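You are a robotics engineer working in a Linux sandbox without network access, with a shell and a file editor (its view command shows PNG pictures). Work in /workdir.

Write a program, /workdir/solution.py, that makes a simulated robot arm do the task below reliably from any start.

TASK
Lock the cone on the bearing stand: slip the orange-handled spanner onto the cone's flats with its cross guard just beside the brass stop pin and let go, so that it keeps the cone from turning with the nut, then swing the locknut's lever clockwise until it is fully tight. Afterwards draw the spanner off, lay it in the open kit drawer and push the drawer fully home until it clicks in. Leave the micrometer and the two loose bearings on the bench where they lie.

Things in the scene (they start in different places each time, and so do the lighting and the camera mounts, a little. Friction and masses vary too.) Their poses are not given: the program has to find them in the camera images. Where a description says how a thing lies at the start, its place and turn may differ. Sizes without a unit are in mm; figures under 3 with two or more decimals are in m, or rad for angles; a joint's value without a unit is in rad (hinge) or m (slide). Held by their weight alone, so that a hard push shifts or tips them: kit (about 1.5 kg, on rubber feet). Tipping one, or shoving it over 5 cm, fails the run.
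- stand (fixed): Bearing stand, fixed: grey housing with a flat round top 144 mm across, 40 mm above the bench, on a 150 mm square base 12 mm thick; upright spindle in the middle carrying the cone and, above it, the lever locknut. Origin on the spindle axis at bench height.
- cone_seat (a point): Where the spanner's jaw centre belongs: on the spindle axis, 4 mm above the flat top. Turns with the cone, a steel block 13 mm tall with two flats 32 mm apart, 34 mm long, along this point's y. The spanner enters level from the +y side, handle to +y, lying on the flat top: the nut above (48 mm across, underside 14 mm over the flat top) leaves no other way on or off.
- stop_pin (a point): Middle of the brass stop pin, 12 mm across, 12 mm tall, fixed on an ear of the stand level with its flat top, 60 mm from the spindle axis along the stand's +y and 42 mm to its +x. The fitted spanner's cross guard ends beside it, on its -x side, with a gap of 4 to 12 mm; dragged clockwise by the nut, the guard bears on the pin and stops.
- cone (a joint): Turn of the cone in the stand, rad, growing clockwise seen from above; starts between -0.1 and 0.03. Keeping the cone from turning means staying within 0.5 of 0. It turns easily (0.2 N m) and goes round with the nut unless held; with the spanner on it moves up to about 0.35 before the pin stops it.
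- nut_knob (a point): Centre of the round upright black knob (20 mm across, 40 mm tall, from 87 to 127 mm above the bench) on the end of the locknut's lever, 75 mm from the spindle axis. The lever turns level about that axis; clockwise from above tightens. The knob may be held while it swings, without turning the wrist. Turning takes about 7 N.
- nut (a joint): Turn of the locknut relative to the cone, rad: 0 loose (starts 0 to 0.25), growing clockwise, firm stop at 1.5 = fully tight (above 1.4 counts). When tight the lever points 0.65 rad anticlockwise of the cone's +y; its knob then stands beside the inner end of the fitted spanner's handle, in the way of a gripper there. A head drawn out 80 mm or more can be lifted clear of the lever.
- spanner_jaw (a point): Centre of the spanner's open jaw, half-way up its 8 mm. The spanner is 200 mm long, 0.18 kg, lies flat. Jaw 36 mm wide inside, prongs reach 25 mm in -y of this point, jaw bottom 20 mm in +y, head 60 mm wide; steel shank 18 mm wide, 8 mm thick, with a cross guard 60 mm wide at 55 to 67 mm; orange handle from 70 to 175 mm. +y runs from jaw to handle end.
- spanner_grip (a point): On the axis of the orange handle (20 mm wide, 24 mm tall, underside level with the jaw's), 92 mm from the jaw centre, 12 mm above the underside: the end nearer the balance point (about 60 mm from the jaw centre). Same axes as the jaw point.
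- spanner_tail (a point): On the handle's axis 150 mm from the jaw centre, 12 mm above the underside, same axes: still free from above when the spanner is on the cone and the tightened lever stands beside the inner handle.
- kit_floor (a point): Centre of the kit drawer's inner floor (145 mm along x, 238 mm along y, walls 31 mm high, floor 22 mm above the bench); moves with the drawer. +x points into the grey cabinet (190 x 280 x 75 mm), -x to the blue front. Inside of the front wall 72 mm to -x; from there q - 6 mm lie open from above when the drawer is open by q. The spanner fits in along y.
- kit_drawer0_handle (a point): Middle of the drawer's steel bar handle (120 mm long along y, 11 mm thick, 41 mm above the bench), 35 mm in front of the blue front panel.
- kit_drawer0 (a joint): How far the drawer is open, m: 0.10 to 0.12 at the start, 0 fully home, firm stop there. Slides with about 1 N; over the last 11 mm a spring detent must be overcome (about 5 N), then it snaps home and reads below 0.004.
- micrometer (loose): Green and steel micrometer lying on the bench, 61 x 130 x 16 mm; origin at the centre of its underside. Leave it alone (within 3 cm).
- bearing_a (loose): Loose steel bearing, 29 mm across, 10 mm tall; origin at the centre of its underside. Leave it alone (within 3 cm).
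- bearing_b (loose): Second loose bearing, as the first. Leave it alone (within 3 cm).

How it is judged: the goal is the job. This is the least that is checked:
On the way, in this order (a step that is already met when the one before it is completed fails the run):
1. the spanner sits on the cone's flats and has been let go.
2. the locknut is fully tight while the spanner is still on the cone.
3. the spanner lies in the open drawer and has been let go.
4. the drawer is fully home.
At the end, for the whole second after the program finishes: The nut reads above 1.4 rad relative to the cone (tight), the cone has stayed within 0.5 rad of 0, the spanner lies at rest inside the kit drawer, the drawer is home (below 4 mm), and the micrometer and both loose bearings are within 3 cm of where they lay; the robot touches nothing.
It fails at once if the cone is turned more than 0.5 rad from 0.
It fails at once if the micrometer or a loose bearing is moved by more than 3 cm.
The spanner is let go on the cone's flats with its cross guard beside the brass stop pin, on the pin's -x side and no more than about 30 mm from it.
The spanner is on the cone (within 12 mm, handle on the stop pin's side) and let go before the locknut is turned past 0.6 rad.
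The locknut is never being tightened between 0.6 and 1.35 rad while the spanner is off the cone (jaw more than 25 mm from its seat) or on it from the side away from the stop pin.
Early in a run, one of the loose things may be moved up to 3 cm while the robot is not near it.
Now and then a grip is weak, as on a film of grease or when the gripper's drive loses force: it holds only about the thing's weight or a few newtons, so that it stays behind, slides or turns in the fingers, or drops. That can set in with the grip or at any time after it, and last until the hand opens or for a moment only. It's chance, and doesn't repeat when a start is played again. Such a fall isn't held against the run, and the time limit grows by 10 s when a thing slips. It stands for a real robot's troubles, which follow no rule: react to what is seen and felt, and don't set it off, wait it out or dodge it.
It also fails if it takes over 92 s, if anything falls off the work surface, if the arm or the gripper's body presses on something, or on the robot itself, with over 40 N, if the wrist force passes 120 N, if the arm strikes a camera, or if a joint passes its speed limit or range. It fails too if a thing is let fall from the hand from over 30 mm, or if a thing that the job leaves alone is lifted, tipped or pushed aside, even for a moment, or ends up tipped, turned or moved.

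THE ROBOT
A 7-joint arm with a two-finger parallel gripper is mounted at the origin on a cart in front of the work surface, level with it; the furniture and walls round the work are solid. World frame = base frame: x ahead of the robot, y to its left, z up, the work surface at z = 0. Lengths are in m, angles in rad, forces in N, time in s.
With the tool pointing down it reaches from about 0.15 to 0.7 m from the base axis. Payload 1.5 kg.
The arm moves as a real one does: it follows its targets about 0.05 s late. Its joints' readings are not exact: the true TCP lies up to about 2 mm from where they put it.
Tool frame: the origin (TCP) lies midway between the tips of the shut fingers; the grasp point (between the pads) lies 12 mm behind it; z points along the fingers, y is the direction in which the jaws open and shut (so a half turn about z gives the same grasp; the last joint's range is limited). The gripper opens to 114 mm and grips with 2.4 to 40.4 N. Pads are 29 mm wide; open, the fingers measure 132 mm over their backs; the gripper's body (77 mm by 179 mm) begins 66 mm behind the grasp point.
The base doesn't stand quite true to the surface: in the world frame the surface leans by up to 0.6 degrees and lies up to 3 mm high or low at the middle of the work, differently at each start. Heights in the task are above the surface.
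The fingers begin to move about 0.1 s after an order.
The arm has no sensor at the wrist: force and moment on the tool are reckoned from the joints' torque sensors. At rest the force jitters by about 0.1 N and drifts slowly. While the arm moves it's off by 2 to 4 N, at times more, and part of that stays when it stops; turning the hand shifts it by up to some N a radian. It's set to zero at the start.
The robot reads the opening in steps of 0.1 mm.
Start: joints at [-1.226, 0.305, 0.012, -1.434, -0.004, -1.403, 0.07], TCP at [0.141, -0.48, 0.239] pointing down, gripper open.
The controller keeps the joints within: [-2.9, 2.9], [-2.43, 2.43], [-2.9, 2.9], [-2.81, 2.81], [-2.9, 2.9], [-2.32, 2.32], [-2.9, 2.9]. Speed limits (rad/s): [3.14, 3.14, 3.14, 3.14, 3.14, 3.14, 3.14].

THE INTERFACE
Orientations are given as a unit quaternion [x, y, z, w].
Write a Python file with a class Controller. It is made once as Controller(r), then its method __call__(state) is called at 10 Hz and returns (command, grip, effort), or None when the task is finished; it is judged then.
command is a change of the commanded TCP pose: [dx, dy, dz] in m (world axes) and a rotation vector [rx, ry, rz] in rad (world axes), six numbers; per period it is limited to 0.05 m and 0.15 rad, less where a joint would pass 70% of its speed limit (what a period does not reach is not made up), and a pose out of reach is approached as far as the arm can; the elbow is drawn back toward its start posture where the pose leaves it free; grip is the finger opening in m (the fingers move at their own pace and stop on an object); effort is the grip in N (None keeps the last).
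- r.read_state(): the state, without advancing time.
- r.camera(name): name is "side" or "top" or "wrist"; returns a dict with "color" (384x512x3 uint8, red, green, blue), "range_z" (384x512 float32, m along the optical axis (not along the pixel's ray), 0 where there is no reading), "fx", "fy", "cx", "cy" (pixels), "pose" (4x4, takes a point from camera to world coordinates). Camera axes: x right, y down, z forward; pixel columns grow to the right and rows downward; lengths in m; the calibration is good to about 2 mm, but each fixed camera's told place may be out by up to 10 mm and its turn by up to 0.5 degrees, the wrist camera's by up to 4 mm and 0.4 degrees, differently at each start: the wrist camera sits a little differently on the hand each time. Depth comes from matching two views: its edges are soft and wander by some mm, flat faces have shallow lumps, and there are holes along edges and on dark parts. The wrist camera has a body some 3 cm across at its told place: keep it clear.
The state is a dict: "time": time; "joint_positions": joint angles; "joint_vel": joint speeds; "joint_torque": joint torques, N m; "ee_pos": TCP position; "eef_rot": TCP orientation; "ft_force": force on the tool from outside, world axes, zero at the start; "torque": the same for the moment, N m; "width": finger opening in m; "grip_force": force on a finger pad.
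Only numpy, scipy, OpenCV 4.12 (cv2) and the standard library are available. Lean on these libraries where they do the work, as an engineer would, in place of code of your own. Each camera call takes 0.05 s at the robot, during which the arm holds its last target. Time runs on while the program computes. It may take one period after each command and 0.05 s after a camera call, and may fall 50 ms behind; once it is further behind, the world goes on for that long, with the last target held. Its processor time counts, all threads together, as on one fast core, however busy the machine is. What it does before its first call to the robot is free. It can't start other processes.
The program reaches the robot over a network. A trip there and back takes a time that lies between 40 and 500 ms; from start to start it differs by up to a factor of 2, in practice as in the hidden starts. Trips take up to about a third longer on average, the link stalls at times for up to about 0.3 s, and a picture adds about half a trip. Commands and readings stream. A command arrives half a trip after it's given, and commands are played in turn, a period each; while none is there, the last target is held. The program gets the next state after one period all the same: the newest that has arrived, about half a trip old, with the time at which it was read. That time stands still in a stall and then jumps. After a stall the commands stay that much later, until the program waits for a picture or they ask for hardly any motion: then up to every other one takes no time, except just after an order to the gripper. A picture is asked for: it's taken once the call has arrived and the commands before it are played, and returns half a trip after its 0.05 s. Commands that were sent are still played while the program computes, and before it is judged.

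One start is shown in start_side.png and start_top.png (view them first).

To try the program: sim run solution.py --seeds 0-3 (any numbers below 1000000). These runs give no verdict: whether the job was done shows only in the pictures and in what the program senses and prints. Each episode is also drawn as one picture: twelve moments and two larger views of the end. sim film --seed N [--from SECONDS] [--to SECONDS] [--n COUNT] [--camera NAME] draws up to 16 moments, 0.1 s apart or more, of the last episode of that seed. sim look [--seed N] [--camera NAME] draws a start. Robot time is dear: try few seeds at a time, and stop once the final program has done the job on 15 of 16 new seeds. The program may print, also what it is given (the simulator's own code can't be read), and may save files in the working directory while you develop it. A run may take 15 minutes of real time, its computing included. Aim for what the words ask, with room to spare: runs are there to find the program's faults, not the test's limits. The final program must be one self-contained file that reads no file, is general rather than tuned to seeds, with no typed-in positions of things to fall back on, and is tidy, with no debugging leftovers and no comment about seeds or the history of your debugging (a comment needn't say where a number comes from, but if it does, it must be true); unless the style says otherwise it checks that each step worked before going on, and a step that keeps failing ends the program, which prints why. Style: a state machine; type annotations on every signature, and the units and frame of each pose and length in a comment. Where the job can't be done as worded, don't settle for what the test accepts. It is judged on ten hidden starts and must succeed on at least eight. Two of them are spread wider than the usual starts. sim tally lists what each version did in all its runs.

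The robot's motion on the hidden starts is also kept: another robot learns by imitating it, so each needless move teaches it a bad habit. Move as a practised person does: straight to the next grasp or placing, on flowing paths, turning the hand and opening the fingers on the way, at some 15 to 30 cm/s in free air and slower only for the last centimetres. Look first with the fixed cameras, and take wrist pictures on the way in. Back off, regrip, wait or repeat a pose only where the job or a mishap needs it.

View /workdir/start_side.png

View /workdir/start_top.png

```bash
cd /workdir; ls -la; sim --help; sim run --help; sim look --help; sim film --help; nproc; python -V; python -c "import matplotlib"
```

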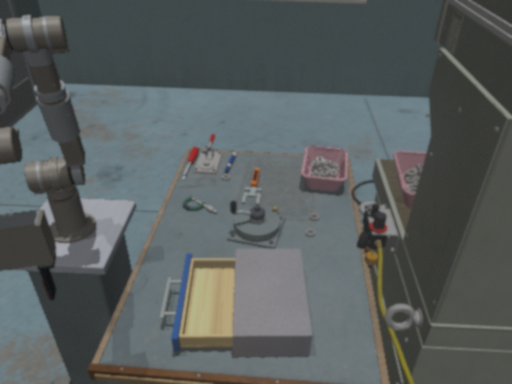

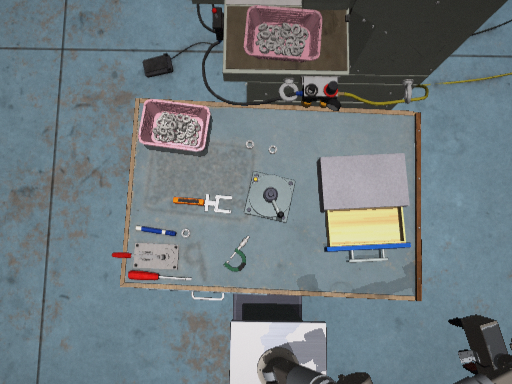

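```text
total 532
drwxr-xr-x  3 agent agent   4096 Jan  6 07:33 .
drwxr-xr-x 23 root  root    4096 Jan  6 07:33 ..
drwxr-xr-x  2 agent agent   4096 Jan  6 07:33 pics
-rw-r--r--  1 agent agent 224044 Jan  1  1970 start_side.png
-rw-r--r--  1 agent agent 306007 Jan  1  1970 start_top.png
usage: sim [-h] {run,look,film,tally} ...

positional arguments:
  {run,look,film,tally}

options:
  -h, --help            show this help message and exit
usage: sim run [-h] [--seeds SEEDS] [--film] program

positional arguments:
  program

options:
  -h, --help     show this help message and exit
  --seeds SEEDS
  --film
usage: sim look [-h] [--seed SEED] [--camera CAMERA]

options:
  -h, --help       show this help message and exit
  --seed SEED
  --camera CAMERA
usage: sim film [-h] [--seed SEED] [--from START] [--to STOP] [--n N]
                [--camera CAMERA]

options:
  -h, --help       show this help message and exit
  --seed SEED
  --from START
  --to STOP
  --n N
  --camera CAMERA
4
Python 3.13.15
Traceback (most recent call last):
  File "<string>", line 1, in <module>
    import matplotlib
ModuleNotFoundError: No module named 'matplotlib'
```

```bash
cd /workdir; for s in 0 1 2 3 4 5; do sim look --seed $s; done; sim look --seed 0 --camera wrist; ls -la pics . ; sim tally
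```

```text
picture: /workdir/pics/look_1.png
picture: /workdir/pics/look_2.png
picture: /workdir/pics/look_3.png
picture: /workdir/pics/look_4.png
picture: /workdir/pics/look_5.png
picture: /workdir/pics/look_6.png
picture: /workdir/pics/look_7.png
.:
total 532
drwxr-xr-x  3 agent agent   4096 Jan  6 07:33 .
drwxr-xr-x 23 root  root    4096 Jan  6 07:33 ..
drwxr-xr-x  2 agent agent   4096 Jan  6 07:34 pics
-rw-r--r--  1 agent agent 224044 Jan  1  1970 start_side.png
-rw-r--r--  1 agent agent 306007 Jan  1  1970 start_top.png

pics:
total 1628
drwxr-xr-x 2 agent agent   4096 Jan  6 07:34 .
drwxr-xr-x 3 agent agent   4096 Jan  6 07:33 ..
-rw-r--r-- 1 agent agent 220078 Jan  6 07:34 look_1.png
-rw-r--r-- 1 agent agent 218620 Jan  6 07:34 look_2.png
-rw-r--r-- 1 agent agent 221344 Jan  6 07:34 look_3.png
-rw-r--r-- 1 agent agent 224340 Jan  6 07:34 look_4.png
-rw-r--r-- 1 agent agent 223403 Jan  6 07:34 look_5.png
-rw-r--r-- 1 agent agent 228968 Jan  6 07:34 look_6.png
-rw-r--r-- 1 agent agent 308575 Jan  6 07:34 look_7.png
no runs yet
```

```bash
cd /workdir; python -c "
import cv2,numpy as np
ims=[cv2.imread(f'pics/look_{i}.png') for i in range(1,8)]
print([i.shape for i in ims])
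ims.append(ims[0]*0)
cv2.imwrite('m.png',np.vstack([np.hstack(ims[0:3]),np.hstack(ims[3:6]),np.hstack([ims[6],ims[7],ims[7]])]))"
```

View /workdir/m.png

```text
[(384, 512, 3), (384, 512, 3), (384, 512, 3), (384, 512, 3), (384, 512, 3), (384, 512, 3), (384, 512, 3)]
```

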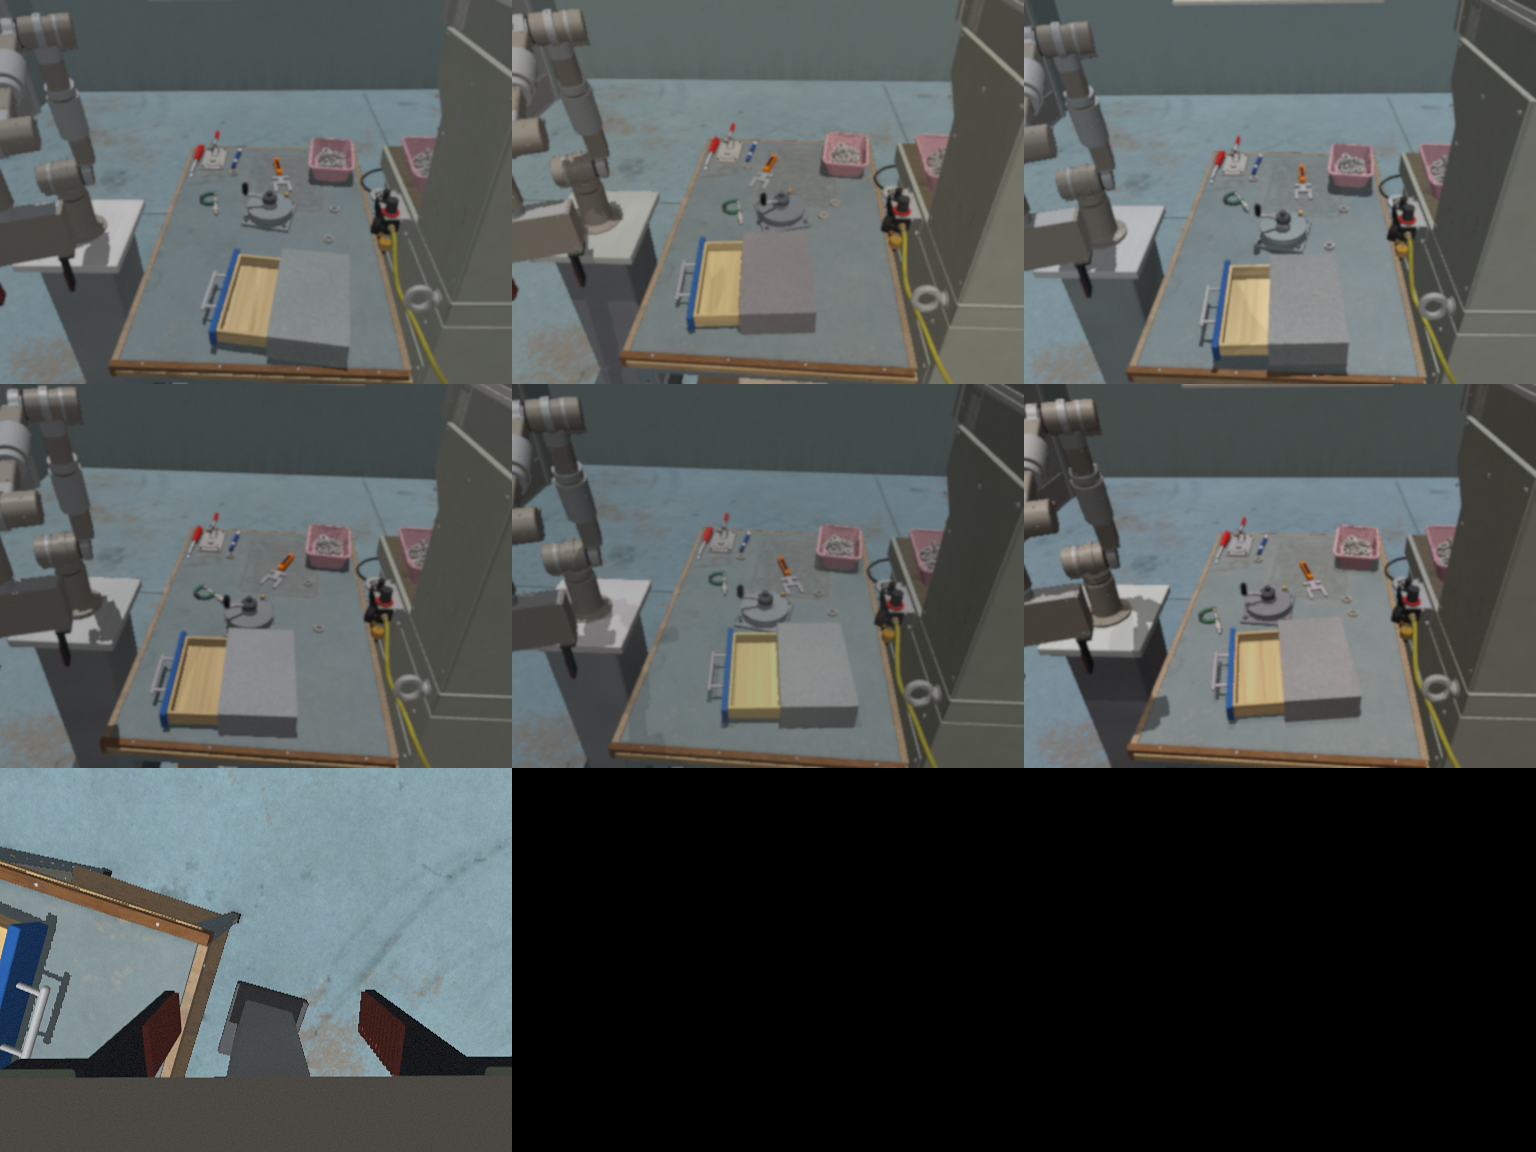

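```bash
cd /workdir; mkdir -p data; cat > probe0.py <<'E'
import numpy as np, pickle, time, os
class Controller:
    def __init__(s,r):
        s.r=r
    def __call__(s,st):
        d={'st':st}
        for n in ('top','side','wrist'):
            d[n]=s.r.camera(n); print(n, s.r.read_state()['time'])
        k=len(os.listdir('/workdir/data'))
        pickle.dump(d,open('/workdir/data/p0_%d_%d.pkl'%(k,os.getpid()),'wb'))
        np.set_printoptions(precision=4,suppress=True)
        print(st)
        for n in ('top','side','wrist'):
            print(n,{k:v for k,v in d[n].items() if k not in('color','range_z')})
        return None
E
sim run probe0.py --seeds 0; ls data pics
```

```text
seed 0: ran (1.67 s)
  peaks (forces smoothed over 0.04 s; joint_speed as a share of its limit): {'wrist_N': 0.04, 'joint_speed': 0.0}
  printed:
    top 0.1
    side 0.2083
    wrist 0.35
    {'time': 0.0, 'joint_positions': array([-1.2243,  0.3049,  0.0145, -1.4387,  0.0012, -1.4027,  0.0685]), 'joint_vel': array([-0.0017, -0.0009, -0.0015,  0.0001,  0.0033, -0.0004,  0.0012]), 'joint_torque': array([ -0.1452, -19.8662,  -0.5993,   8.2968,  -0.4232,  -0.3075,
             0.0251]), 'ee_pos': array([ 0.1444, -0.4768,  0.2365]), 'eef_rot': array([ 0.8023, -0.5968, -0.0005, -0.0036]), 'ft_force': array([0., 0., 0.]), 'torque': array([-0.004 , -0.0026, -0.006 ]), 'grip_force': 0.0, 'width': 0.11424}
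    top {'fx': 410.9351292829966, 'fy': 410.9351292829966, 'cx': 249.5568045785076, 'cy': 195.72437276213614, 'pose': array([[-0.0002, -0.9931,  0.1169,  0.4187],
           [-1.    ,  0.0007,  0.0039,  0.0974],
           [-0.004 , -0.1169, -0.9931,  1.4   ],
           [ 0.    ,  0.    ,  0.    ,  1.    ]])}
    side {'fx': 437.0027431783791, 'fy': 437.0027431783791, 'cx': 261.9885185867475, 'cy': 189.8201271786471, 'pose': array([[ 0.9996, -0.0075, -0.0288,  0.5876],
           [ 0.0198, -0.5571,  0.8302, -1.042 ],
           [-0.0222, -0.8304, -0.5567,  0.8453],
           [ 0.    ,  0.    ,  0.    ,  1.    ]])}
    wrist {'fx': 273.57086160798445, 'fy': 273.57086160798445, 'cx': 260.57235885316203, 'cy': 198.98949714737932, 'pose': array([[-0.9572, -0.2822, -0.0639,  0.1673],
           [-0.2892,  0.9286,  0.2323, -0.5401],
           [-0.0062,  0.2409, -0.9705,  0.4015],
           [ 0.    ,  0.    ,  0.    ,  1.    ]])}
1 run
data:
p0_0_967.pkl

pics:
look_1.png
look_2.png
look_3.png
look_4.png
look_5.png
look_6.png
look_7.png
```

```bash
cd /workdir; cat > util.py <<'E'
import numpy as np, cv2, pickle
np.set_printoptions(precision=4,suppress=True,linewidth=160)
def cloud(im):
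    z=im['range_z']; v,u=np.mgrid[:z.shape[0],:z.shape[1]]
    P=np.stack([(u-im['cx'])/im['fx']*z,(v-im['cy'])/im['fy']*z,z],-1)
    return P@im['pose'][:3,:3].T+im['pose'][:3,3]
def hmap(im,lo=-0.01,hi=0.14):
    P=cloud(im); h=np.clip((P[...,2]-lo)/(hi-lo),0,1)
    c=cv2.applyColorMap((h*255).astype(np.uint8),cv2.COLORMAP_TURBO); c[im['range_z']==0]=0
    return c
def bgr(im): return np.ascontiguousarray(im['color'][...,::-1])
E
python -c "
from util import *
import glob
d=pickle.load(open(glob.glob('data/p0*')[0],'rb'))
t=d['top']
a=bgr(t)[80:320,110:440]; b=hmap(t)[80:320,110:440]
cv2.imwrite('m.png',cv2.resize(np.vstack([a,b]),None,fx=3,fy=3,interpolation=cv2.INTER_NEAREST))
"
```

View /workdir/m.png

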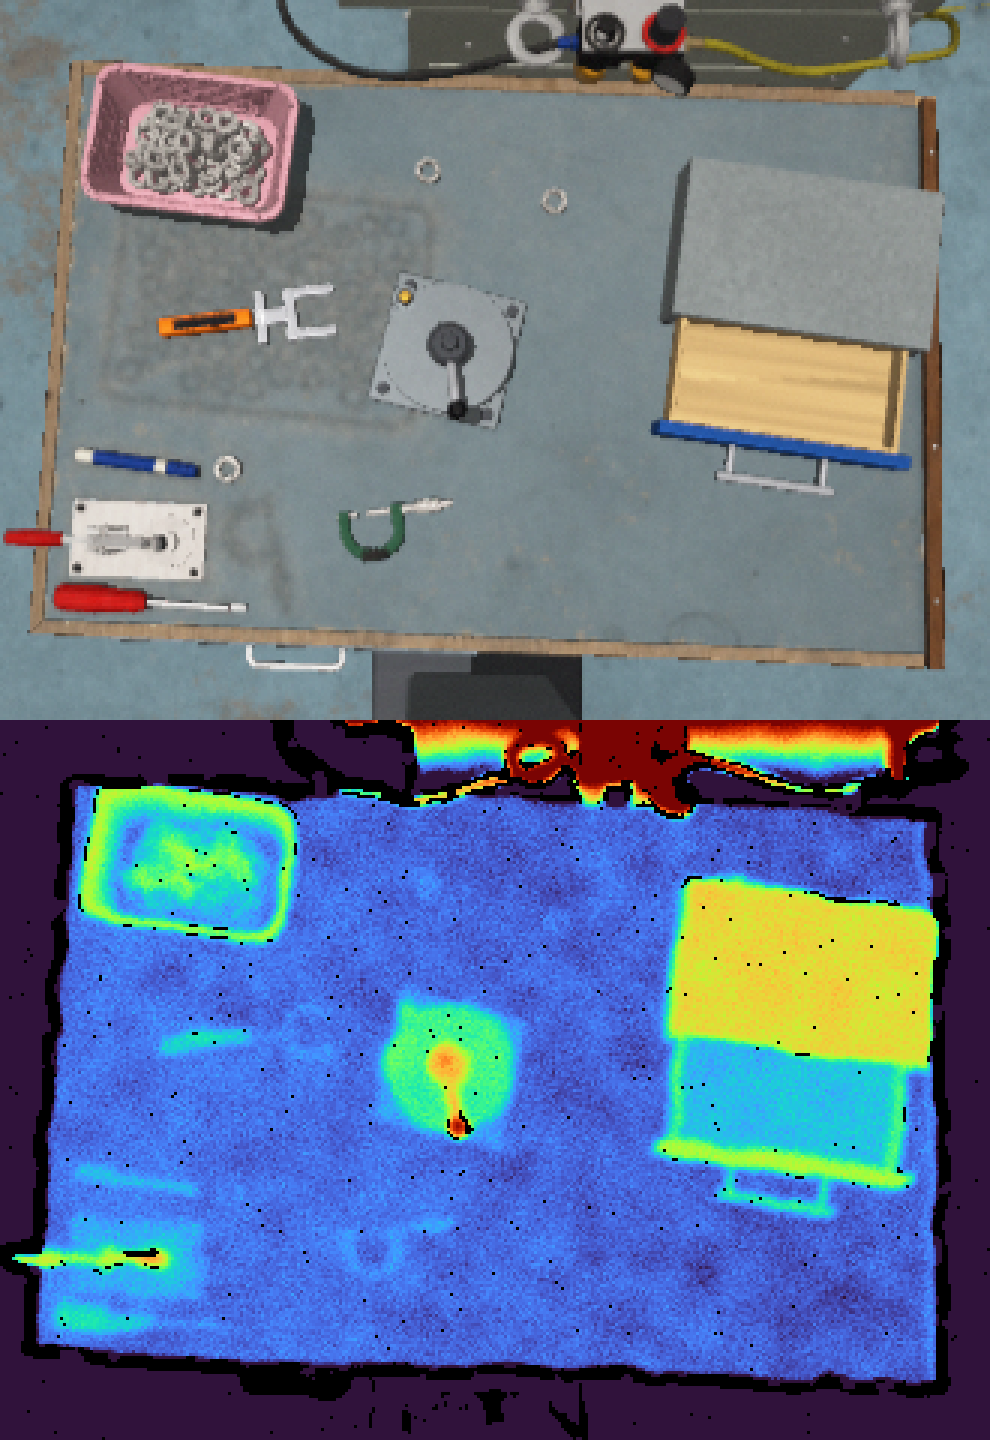

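```bash
cd /workdir; python -c "
from util import *
import glob
d=pickle.load(open(glob.glob('data/p0*')[0],'rb'))
P=cloud(d['top'])
for n,(u,v) in dict(h0=(165,327),h1=(245,320),jaw=(310,312),stand=(450,345),pin=(405,297),knob=(458,410),panel=(780,445),handle=(775,485),cab=(800,260),b=(560,400),floor=(790,380)).items(): print(n,P[80+v//3,110+u//3])
"
```

```text
h0 [0.6027 0.387  0.0317]
h1 [0.6133 0.3003 0.028 ]
jaw [0.6228 0.2279 0.0093]
stand [0.5752 0.069  0.0898]
pin [0.6341 0.1179 0.0464]
knob [0.505  0.0639 0.1297]
panel [ 0.4703 -0.2868  0.0667]
handle [ 0.4287 -0.2849  0.0456]
cab [ 0.671  -0.3089  0.0816]
b [ 0.5234 -0.0547  0.0082]
floor [ 0.5452 -0.3102  0.0289]
```

```bash
cd /workdir; cat > probe1.py <<'E'
import numpy as np, pickle
from scipy.spatial.transform import Rotation as R
def down(h): return R.from_euler('z',h)*R.from_euler('x',np.pi)
class Controller:
    def __init__(s,r):
        s.r=r; s.g=None; s.log=[]; s.pics={}; s.w=0.06; s.e=40
    def go(s,p,h,v=0.2):
        p=np.array(p); d=p-s.p; rv=(down(h)*s.R.inv()).as_rotvec()
        n=int(max(np.linalg.norm(d)/v*1.5,np.linalg.norm(rv)/0.8*1.5,0.3)*10)+1
        t=np.linspace(0,1,n+1); f=np.diff(3*t*t-2*t**3)
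        for k in f:
            s.p=s.p+d*k; s.R=R.from_rotvec(rv*k)*s.R
            yield np.r_[d*k,rv*k]
    def wait(s,n):
        for _ in range(n): yield np.zeros(6)
    def pic(s,n):
        im=s.r.camera('wrist'); im['st']=s.r.read_state(); im['cp']=s.p.copy(); im['cR']=s.R.as_quat(); s.pics[n]=im
    def run(s):
        s.p=s.st['ee_pos'].copy(); s.R=R.from_quat(s.st['eef_rot'])
        H=-np.pi/2
        yield from s.go([0.5,-0.25,0.2],H); s.pic('kit'); yield from s.wait(1)
        yield from s.go([0.57,0.12,0.18],H); s.pic('stand_a'); yield from s.wait(5); s.pic('stand_b')
        yield from s.go([0.605,0.31,0.12],H+0.12); s.pic('sp_a'); yield from s.wait(5); s.pic('sp_b')
        yield from s.go([0.605,0.31,0.06],H+0.12); yield from s.wait(5); s.pic('sp_c')
        s.w=0.0
        yield from s.go([0.59,0.2,0.10],H-0.15); yield from s.wait(5); s.pic('stand_c')
        s.w=0.04
        yield from s.go([0.59,0.18,0.075],H-0.15); yield from s.wait(5); s.pic('stand_d')
        pickle.dump((s.log,s.pics),open('/workdir/data/p1.pkl','wb'))
    def __call__(s,st):
        s.st=st
        if s.g is None: s.g=s.run()
        c=next(s.g,None)
        if c is None: return None
        s.log.append((st,s.p.copy(),s.R.as_quat(),s.w))
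        return c,s.w,s.e
E
sim run probe1.py --seeds 0; python -c "
from util import *
from scipy.spatial.transform import Rotation as R
log,pics=pickle.load(open('data/p1.pkl','rb'))
for st,p,q,w in log[::2]: print('%.2f'%st['time'],p,st['ee_pos']-p,(R.from_quat(st['eef_rot'])*R.from_quat(q).inv()).as_rotvec(),st['ft_force'].round(1),w,st['width'],st['grip_force'])
for n,im in pics.items():
    T=np.eye(4);T[:3,:3]=R.from_quat(im['st']['eef_rot']).as_matrix();T[:3,3]=im['st']['ee_pos']
    M=np.linalg.inv(T)@im['pose'];print(n,im['st']['time'],M[:3,3],R.from_matrix(M[:3,:3]).as_rotvec(),im['st']['joint_positions'])
ims=[np.hstack([bgr(i),hmap(i)]) for i in pics.values()]+[np.zeros((384,1024,3),np.uint8)]
cv2.imwrite('m.png',np.hstack([np.vstack(ims[:4]),np.vstack(ims[4:8])]))
"
```

View /workdir/m.png

```text
seed 0: ran (14.42 s)
  peaks (forces smoothed over 0.04 s; joint_speed as a share of its limit): {'wrist_N': 1.22, 'joint_speed': 0.18}
seed 0 drawn, picture: /workdir/pics/film_2_0.png
1 run
0.00 [ 0.1454 -0.4762  0.2364] [-0.001  -0.0007  0.0001] [ 0.     -0.      0.0008] [0. 0. 0.] 0.06 0.11424 0.0
0.18 [ 0.1532 -0.4712  0.2356] [-0.0088 -0.0056  0.0014] [-0.0013  0.0009  0.0036] [-1.   0.4  0.6] 0.06 0.111078 0.0
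0.38 [ 0.1677 -0.4619  0.2341] [-0.0189 -0.0117  0.0038] [-0.0032  0.0024  0.0028] [-0.6  0.6 -0.5] 0.06 0.090882 0.0
0.58 [ 0.188 -0.449  0.232] [-0.0262 -0.0171  0.0044] [-0.0059  0.0032  0.0098] [-2.   0.5 -1.6] 0.06 0.06732 0.0
0.78 [ 0.213  -0.4331  0.2294] [-0.0305 -0.0202  0.0049] [-0.0055  0.0029  0.0157] [-1.4  1.6  0.1] 0.06 0.060078 0.0
0.98 [ 0.2416 -0.4148  0.2265] [-0.0346 -0.0228  0.0054] [-0.0055  0.0029  0.0186] [ 0.3  0.5 -0.7] 0.06 0.059976 0.0
1.18 [ 0.2728 -0.3949  0.2233] [-0.0375 -0.0247  0.0057] [-0.0052  0.0031  0.0202] [-0.5  1.2 -0.9] 0.06 0.059976 0.0
1.38 [ 0.3055 -0.374   0.2199] [-0.0407 -0.0266  0.0061] [-0.0047  0.0035  0.0217] [-1.  -0.2 -2.3] 0.06 0.059976 0.0
1.57 [ 0.3388 -0.3528  0.2165] [-0.0415 -0.0269  0.0083] [-0.0081  0.001   0.0209] [-0.6 -0.   0.2] 0.06 0.059976 0.0
1.78 [ 0.3716 -0.3319  0.2132] [-0.0409 -0.0232  0.007 ] [-0.0045  0.0046  0.0211] [-0.9  0.2  0.9] 0.06 0.059976 0.0
1.98 [ 0.4028 -0.312   0.21  ] [-0.0393 -0.0209  0.0068] [-0.0033  0.0067  0.0223] [ 0.5 -0.  -1.6] 0.06 0.059976 0.0
2.18 [ 0.4314 -0.2937  0.207 ] [-0.0363 -0.0196  0.0065] [-0.0044  0.0055  0.02  ] [-0.1 -0.3  0. ] 0.06 0.059976 0.0
2.38 [ 0.4564 -0.2778  0.2045] [-0.0335 -0.0178  0.0063] [-0.0046  0.0054  0.0178] [-1.5  0.4 -0.7] 0.06 0.059976 0.0
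2.58 [ 0.4767 -0.2649  0.2024] [-0.0283 -0.0145  0.0058] [-0.0046  0.0055  0.0136] [-0.  -0.9  0.1] 0.06 0.059976 0.0
2.77 [ 0.4912 -0.2556  0.2009] [-0.0213 -0.0108  0.0052] [-0.0051  0.0047  0.0096] [-0.8  1.  -0.7] 0.06 0.059976 0.0
2.97 [ 0.499  -0.2507  0.2001] [-0.0125 -0.0081  0.0037] [-0.006   0.0022  0.0042] [ 0.5  0.5 -1. ] 0.06 0.059976 0.0
3.18 [ 0.5  -0.25  0.2 ] [-0.0038 -0.0026  0.0021] [-0.0046  0.0043 -0.0016] [ 0.1 -0.9 -0.5] 0.06 0.059976 0.0
3.52 [ 0.501  -0.245   0.1997] [-0.004  -0.0082  0.0024] [-0.0059  0.0052 -0.0066] [-1.1  0.7 -0.1] 0.06 0.059976 0.0
3.73 [ 0.5036 -0.2308  0.199 ] [-0.0057 -0.0199  0.0031] [-0.007   0.0048 -0.0105] [-0.1 -1.1 -1.5] 0.06 0.059976 0.0
3.92 [ 0.5077 -0.209   0.1978] [-0.006  -0.0245  0.0014] [-0.0036  0.0072 -0.0052] [-0.2  0.6 -0.9] 0.06 0.059976 0.0
4.12 [ 0.513  -0.1811  0.1963] [-0.0074 -0.0293  0.0029] [-0.0043  0.0064 -0.0021] [ 1.4 -1.3 -0.6] 0.06 0.059976 0.0
4.33 [ 0.5192 -0.1484  0.1945] [-0.009  -0.0349  0.0038] [-0.0055  0.0053 -0.0054] [-1.7 -0.2 -1.1] 0.06 0.059976 0.0
4.52 [ 0.526  -0.1124  0.1926] [-0.0107 -0.0415  0.0042] [-0.0061  0.0055 -0.0095] [-0.3 -1.  -0.2] 0.06 0.059976 0.0
4.72 [ 0.5332 -0.0746  0.1905] [-0.0106 -0.0425  0.0043] [-0.0046  0.0049 -0.0089] [ 0.3 -0.6 -0.5] 0.06 0.059976 0.0
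4.92 [ 0.5404 -0.0364  0.1885] [-0.0105 -0.0422  0.0049] [-0.0048  0.0037 -0.0074] [ 1.6 -0.  -0.7] 0.06 0.059976 0.0
5.12 [0.5474 0.0007 0.1864] [-0.0121 -0.0394  0.006 ] [-0.0049  0.0033 -0.0042] [ 0.3 -0.8 -0.8] 0.06 0.059976 0.0
5.32 [0.554  0.0352 0.1846] [-0.0133 -0.0374  0.0058] [-0.0058  0.0069 -0.0044] [ 0.3 -0.  -2.6] 0.06 0.059976 0.0
5.52 [0.5597 0.0657 0.1829] [-0.0123 -0.0334  0.0056] [-0.0057  0.0059 -0.0042] [ 0.6 -1.5 -0.1] 0.06 0.059976 0.0
5.72 [0.5645 0.0908 0.1816] [-0.0093 -0.0279  0.0047] [-0.0054  0.0042 -0.004 ] [ 1.8 -0.5 -0.6] 0.06 0.059976 0.0
5.92 [0.5679 0.1089 0.1806] [-0.0064 -0.0201  0.0032] [-0.0048  0.0038 -0.0044] [ 0.7 -0.3 -1.5] 0.06 0.059976 0.0
6.12 [0.5698 0.1187 0.1801] [-0.0047 -0.0118  0.0024] [-0.0046  0.0049 -0.004 ] [ 0.8 -0.8 -1.4] 0.06 0.059976 0.0
6.32 [0.57 0.12 0.18] [-0.0032 -0.0033  0.002 ] [-0.0047  0.005  -0.0025] [ 0.2  0.9 -0.1] 0.06 0.059976 0.0
6.64 [0.57 0.12 0.18] [-0.0028 -0.0031  0.0022] [-0.0056  0.0047 -0.0064] [ 0.1  0.3 -0.2] 0.06 0.059976 0.0
6.84 [0.57 0.12 0.18] [-0.0029 -0.0029  0.002 ] [-0.0053  0.0051 -0.0055] [-0.3  0.8 -1.2] 0.06 0.059976 0.0
7.16 [0.5715 0.1282 0.1774] [-0.0045 -0.0109  0.0046] [-0.0053  0.0053 -0.0101] [-0.6  0.8 -0.4] 0.06 0.059976 0.0
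7.37 [0.5755 0.1497 0.1706] [-0.0077 -0.0286  0.0089] [-0.0084  0.0101 -0.0254] [ 0.3 -0.2  0. ] 0.06 0.059976 0.0
7.56 [0.5811 0.1801 0.161 ] [-0.0091 -0.0348  0.0117] [-0.0054  0.0077 -0.0263] [0.2 0.2 0.7] 0.06 0.059976 0.0
7.77 [0.5875 0.215  0.15  ] [-0.0103 -0.0336  0.0126] [-0.0042  0.006  -0.0212] [ 0.8  0.9 -1.2] 0.06 0.059976 0.0
7.96 [0.5939 0.2499 0.139 ] [-0.0095 -0.037   0.0131] [-0.0049  0.0042 -0.0253] [-0.9 -1.1 -0.3] 0.06 0.059976 0.0
8.17 [0.5995 0.2803 0.1294] [-0.0084 -0.0315  0.0112] [-0.0049  0.0042 -0.0224] [-0.8 -0.4 -0.4] 0.06 0.059976 0.0
8.36 [0.6035 0.3018 0.1226] [-0.0059 -0.0234  0.0088] [-0.0029  0.0009 -0.0178] [ 0.6 -0.3 -1. ] 0.06 0.059976 0.0
8.57 [0.605 0.31  0.12 ] [-0.0041 -0.0099  0.0043] [-0.0044  0.0031 -0.0091] [ 0.5 -0.2 -0.4] 0.06 0.059976 0.0
8.89 [0.605 0.31  0.12 ] [-0.003  -0.0022  0.002 ] [-0.0056  0.0044 -0.0037] [-0.2  0.8 -0.7] 0.06 0.059976 0.0
9.08 [0.605 0.31  0.12 ] [-0.0027 -0.0029  0.0024] [-0.0056  0.0039 -0.0057] [-1.5 -1.1 -0.4] 0.06 0.059976 0.0
9.28 [0.605  0.31   0.1138] [-0.0029 -0.0029  0.0084] [-0.0057  0.0044 -0.0052] [-0.9 -0.7  0.6] 0.06 0.059976 0.0
9.63 [0.605  0.31   0.0811] [-0.0015 -0.0025  0.0355] [-0.0045  0.0011 -0.0057] [-1.   0.2  1. ] 0.06 0.059976 0.0
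9.83 [0.605 0.31  0.06 ] [-0.0012 -0.0017  0.0227] [-0.0029  0.0006 -0.0052] [ 1.   1.  -0.8] 0.06 0.059976 0.0
10.03 [0.605 0.31  0.06 ] [-0.0022 -0.0022  0.0022] [-0.0046  0.0035 -0.005 ] [-1.4  1.4 -2.1] 0.06 0.059976 0.0
10.22 [0.605 0.31  0.06 ] [-0.0024 -0.0025  0.0021] [-0.0051  0.0035 -0.0049] [ 0.2  0.3 -0.2] 0.06 0.059976 0.0
10.43 [0.6045 0.3062 0.0614] [-0.0022  0.0012  0.0007] [-0.0053  0.0041  0.0044] [ 0.3  0.6 -0.2] 0.0 0.059976 0.0
10.76 [0.6011 0.2815 0.0704] [-0.0015  0.0226 -0.0108] [-0.007   0.0106  0.0578] [-0.7  1.3 -0.8] 0.0 0.056916 0.0
10.96 [0.5963 0.2459 0.0833] [ 0.0007  0.0329 -0.013 ] [-0.0071  0.0088  0.0834] [ 0.8  1.1 -1.1] 0.0 0.0357 0.0
11.15 [0.5919 0.2139 0.095 ] [ 0.0017  0.0292 -0.0099] [-0.0058  0.0058  0.0751] [ 0.6  0.2 -2.2] 0.0 0.014076 0.0
11.35 [0.59 0.2  0.1 ] [-0.0009  0.0083 -0.0027] [-0.0061  0.0085  0.0263] [ 0.   1.3 -0.6] 0.0 0.00051 0.0
11.56 [0.59 0.2  0.1 ] [-0.0027 -0.0045  0.0024] [-0.0044  0.0066 -0.0083] [ 0.9  0.9 -0.6] 0.0 0.000408 0.0
11.75 [0.59 0.2  0.1 ] [-0.0032 -0.0033  0.0022] [-0.0042  0.0066 -0.0069] [ 1.3 -0.7 -0.8] 0.0 0.000408 0.0
11.95 [0.59   0.1969 0.0961] [-0.0037  0.0027  0.006 ] [-0.0033  0.0061 -0.002 ] [ 2.4  0.3 -0.9] 0.04 0.000408 0.0
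12.28 [0.59   0.1831 0.0789] [-0.0016  0.0122  0.019 ] [-0.0012 -0.0003 -0.0033] [0.8 0.2 0.6] 0.04 0.00357 0.0
12.48 [0.59  0.18  0.075] [-0.0037 -0.      0.0084] [-0.0041  0.0052 -0.0044] [ 3.  -0.1  0.1] 0.04 0.024786 0.0
12.68 [0.59  0.18  0.075] [-0.0025 -0.0056  0.0034] [-0.0044  0.0051 -0.0095] [ 0.7 -0.  -0.8] 0.04 0.039372 0.0
12.88 [0.59  0.18  0.075] [-0.0027 -0.0034  0.0025] [-0.0044  0.0048 -0.0046] [ 1.5 -1.4 -0.2] 0.04 0.039984 0.0
kit 3.325 [ 0.0662 -0.0044 -0.1653] [-0.1867 -0.188   1.5596] [-0.4931  0.4379  0.1321 -1.3393 -0.0646 -1.3707  1.2145]
stand_a 6.4417 [ 0.0666 -0.0045 -0.1653] [-0.1865 -0.1873  1.5599] [ 0.1655  0.4975  0.157  -1.3012 -0.0804 -1.3551  1.896 ]
stand_b 7.0667 [ 0.0665 -0.0046 -0.1654] [-0.1862 -0.1874  1.5609] [ 0.1772  0.4995  0.1376 -1.2979 -0.0708 -1.3553  1.8896]
sp_a 8.7833 [ 0.0675 -0.0043 -0.1655] [-0.1858 -0.1872  1.5619] [ 0.4363  0.7665  0.1854 -1.0024 -0.1316 -1.389   2.049 ]
sp_b 9.425 [ 0.0665 -0.0046 -0.1654] [-0.1861 -0.1875  1.561 ] [ 0.4428  0.7678  0.1694 -0.9995 -0.1218 -1.3897  2.0439]
sp_c 10.5583 [ 0.0665 -0.0046 -0.1653] [-0.1862 -0.1872  1.5609] [ 0.4551  0.8121  0.1367 -1.0843 -0.1068 -1.2574  2.0386]
stand_c 12.075 [ 0.0661 -0.0044 -0.1654] [-0.1864 -0.1876  1.5603] [ 0.3562  0.6586  0.0444 -1.2585 -0.0306 -1.2319  2.1246]
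stand_d 13.1 [ 0.0669 -0.0047 -0.1654] [-0.1861 -0.1876  1.5616] [ 0.3239  0.667   0.0423 -1.3156 -0.0306 -1.1662  2.0942]
```

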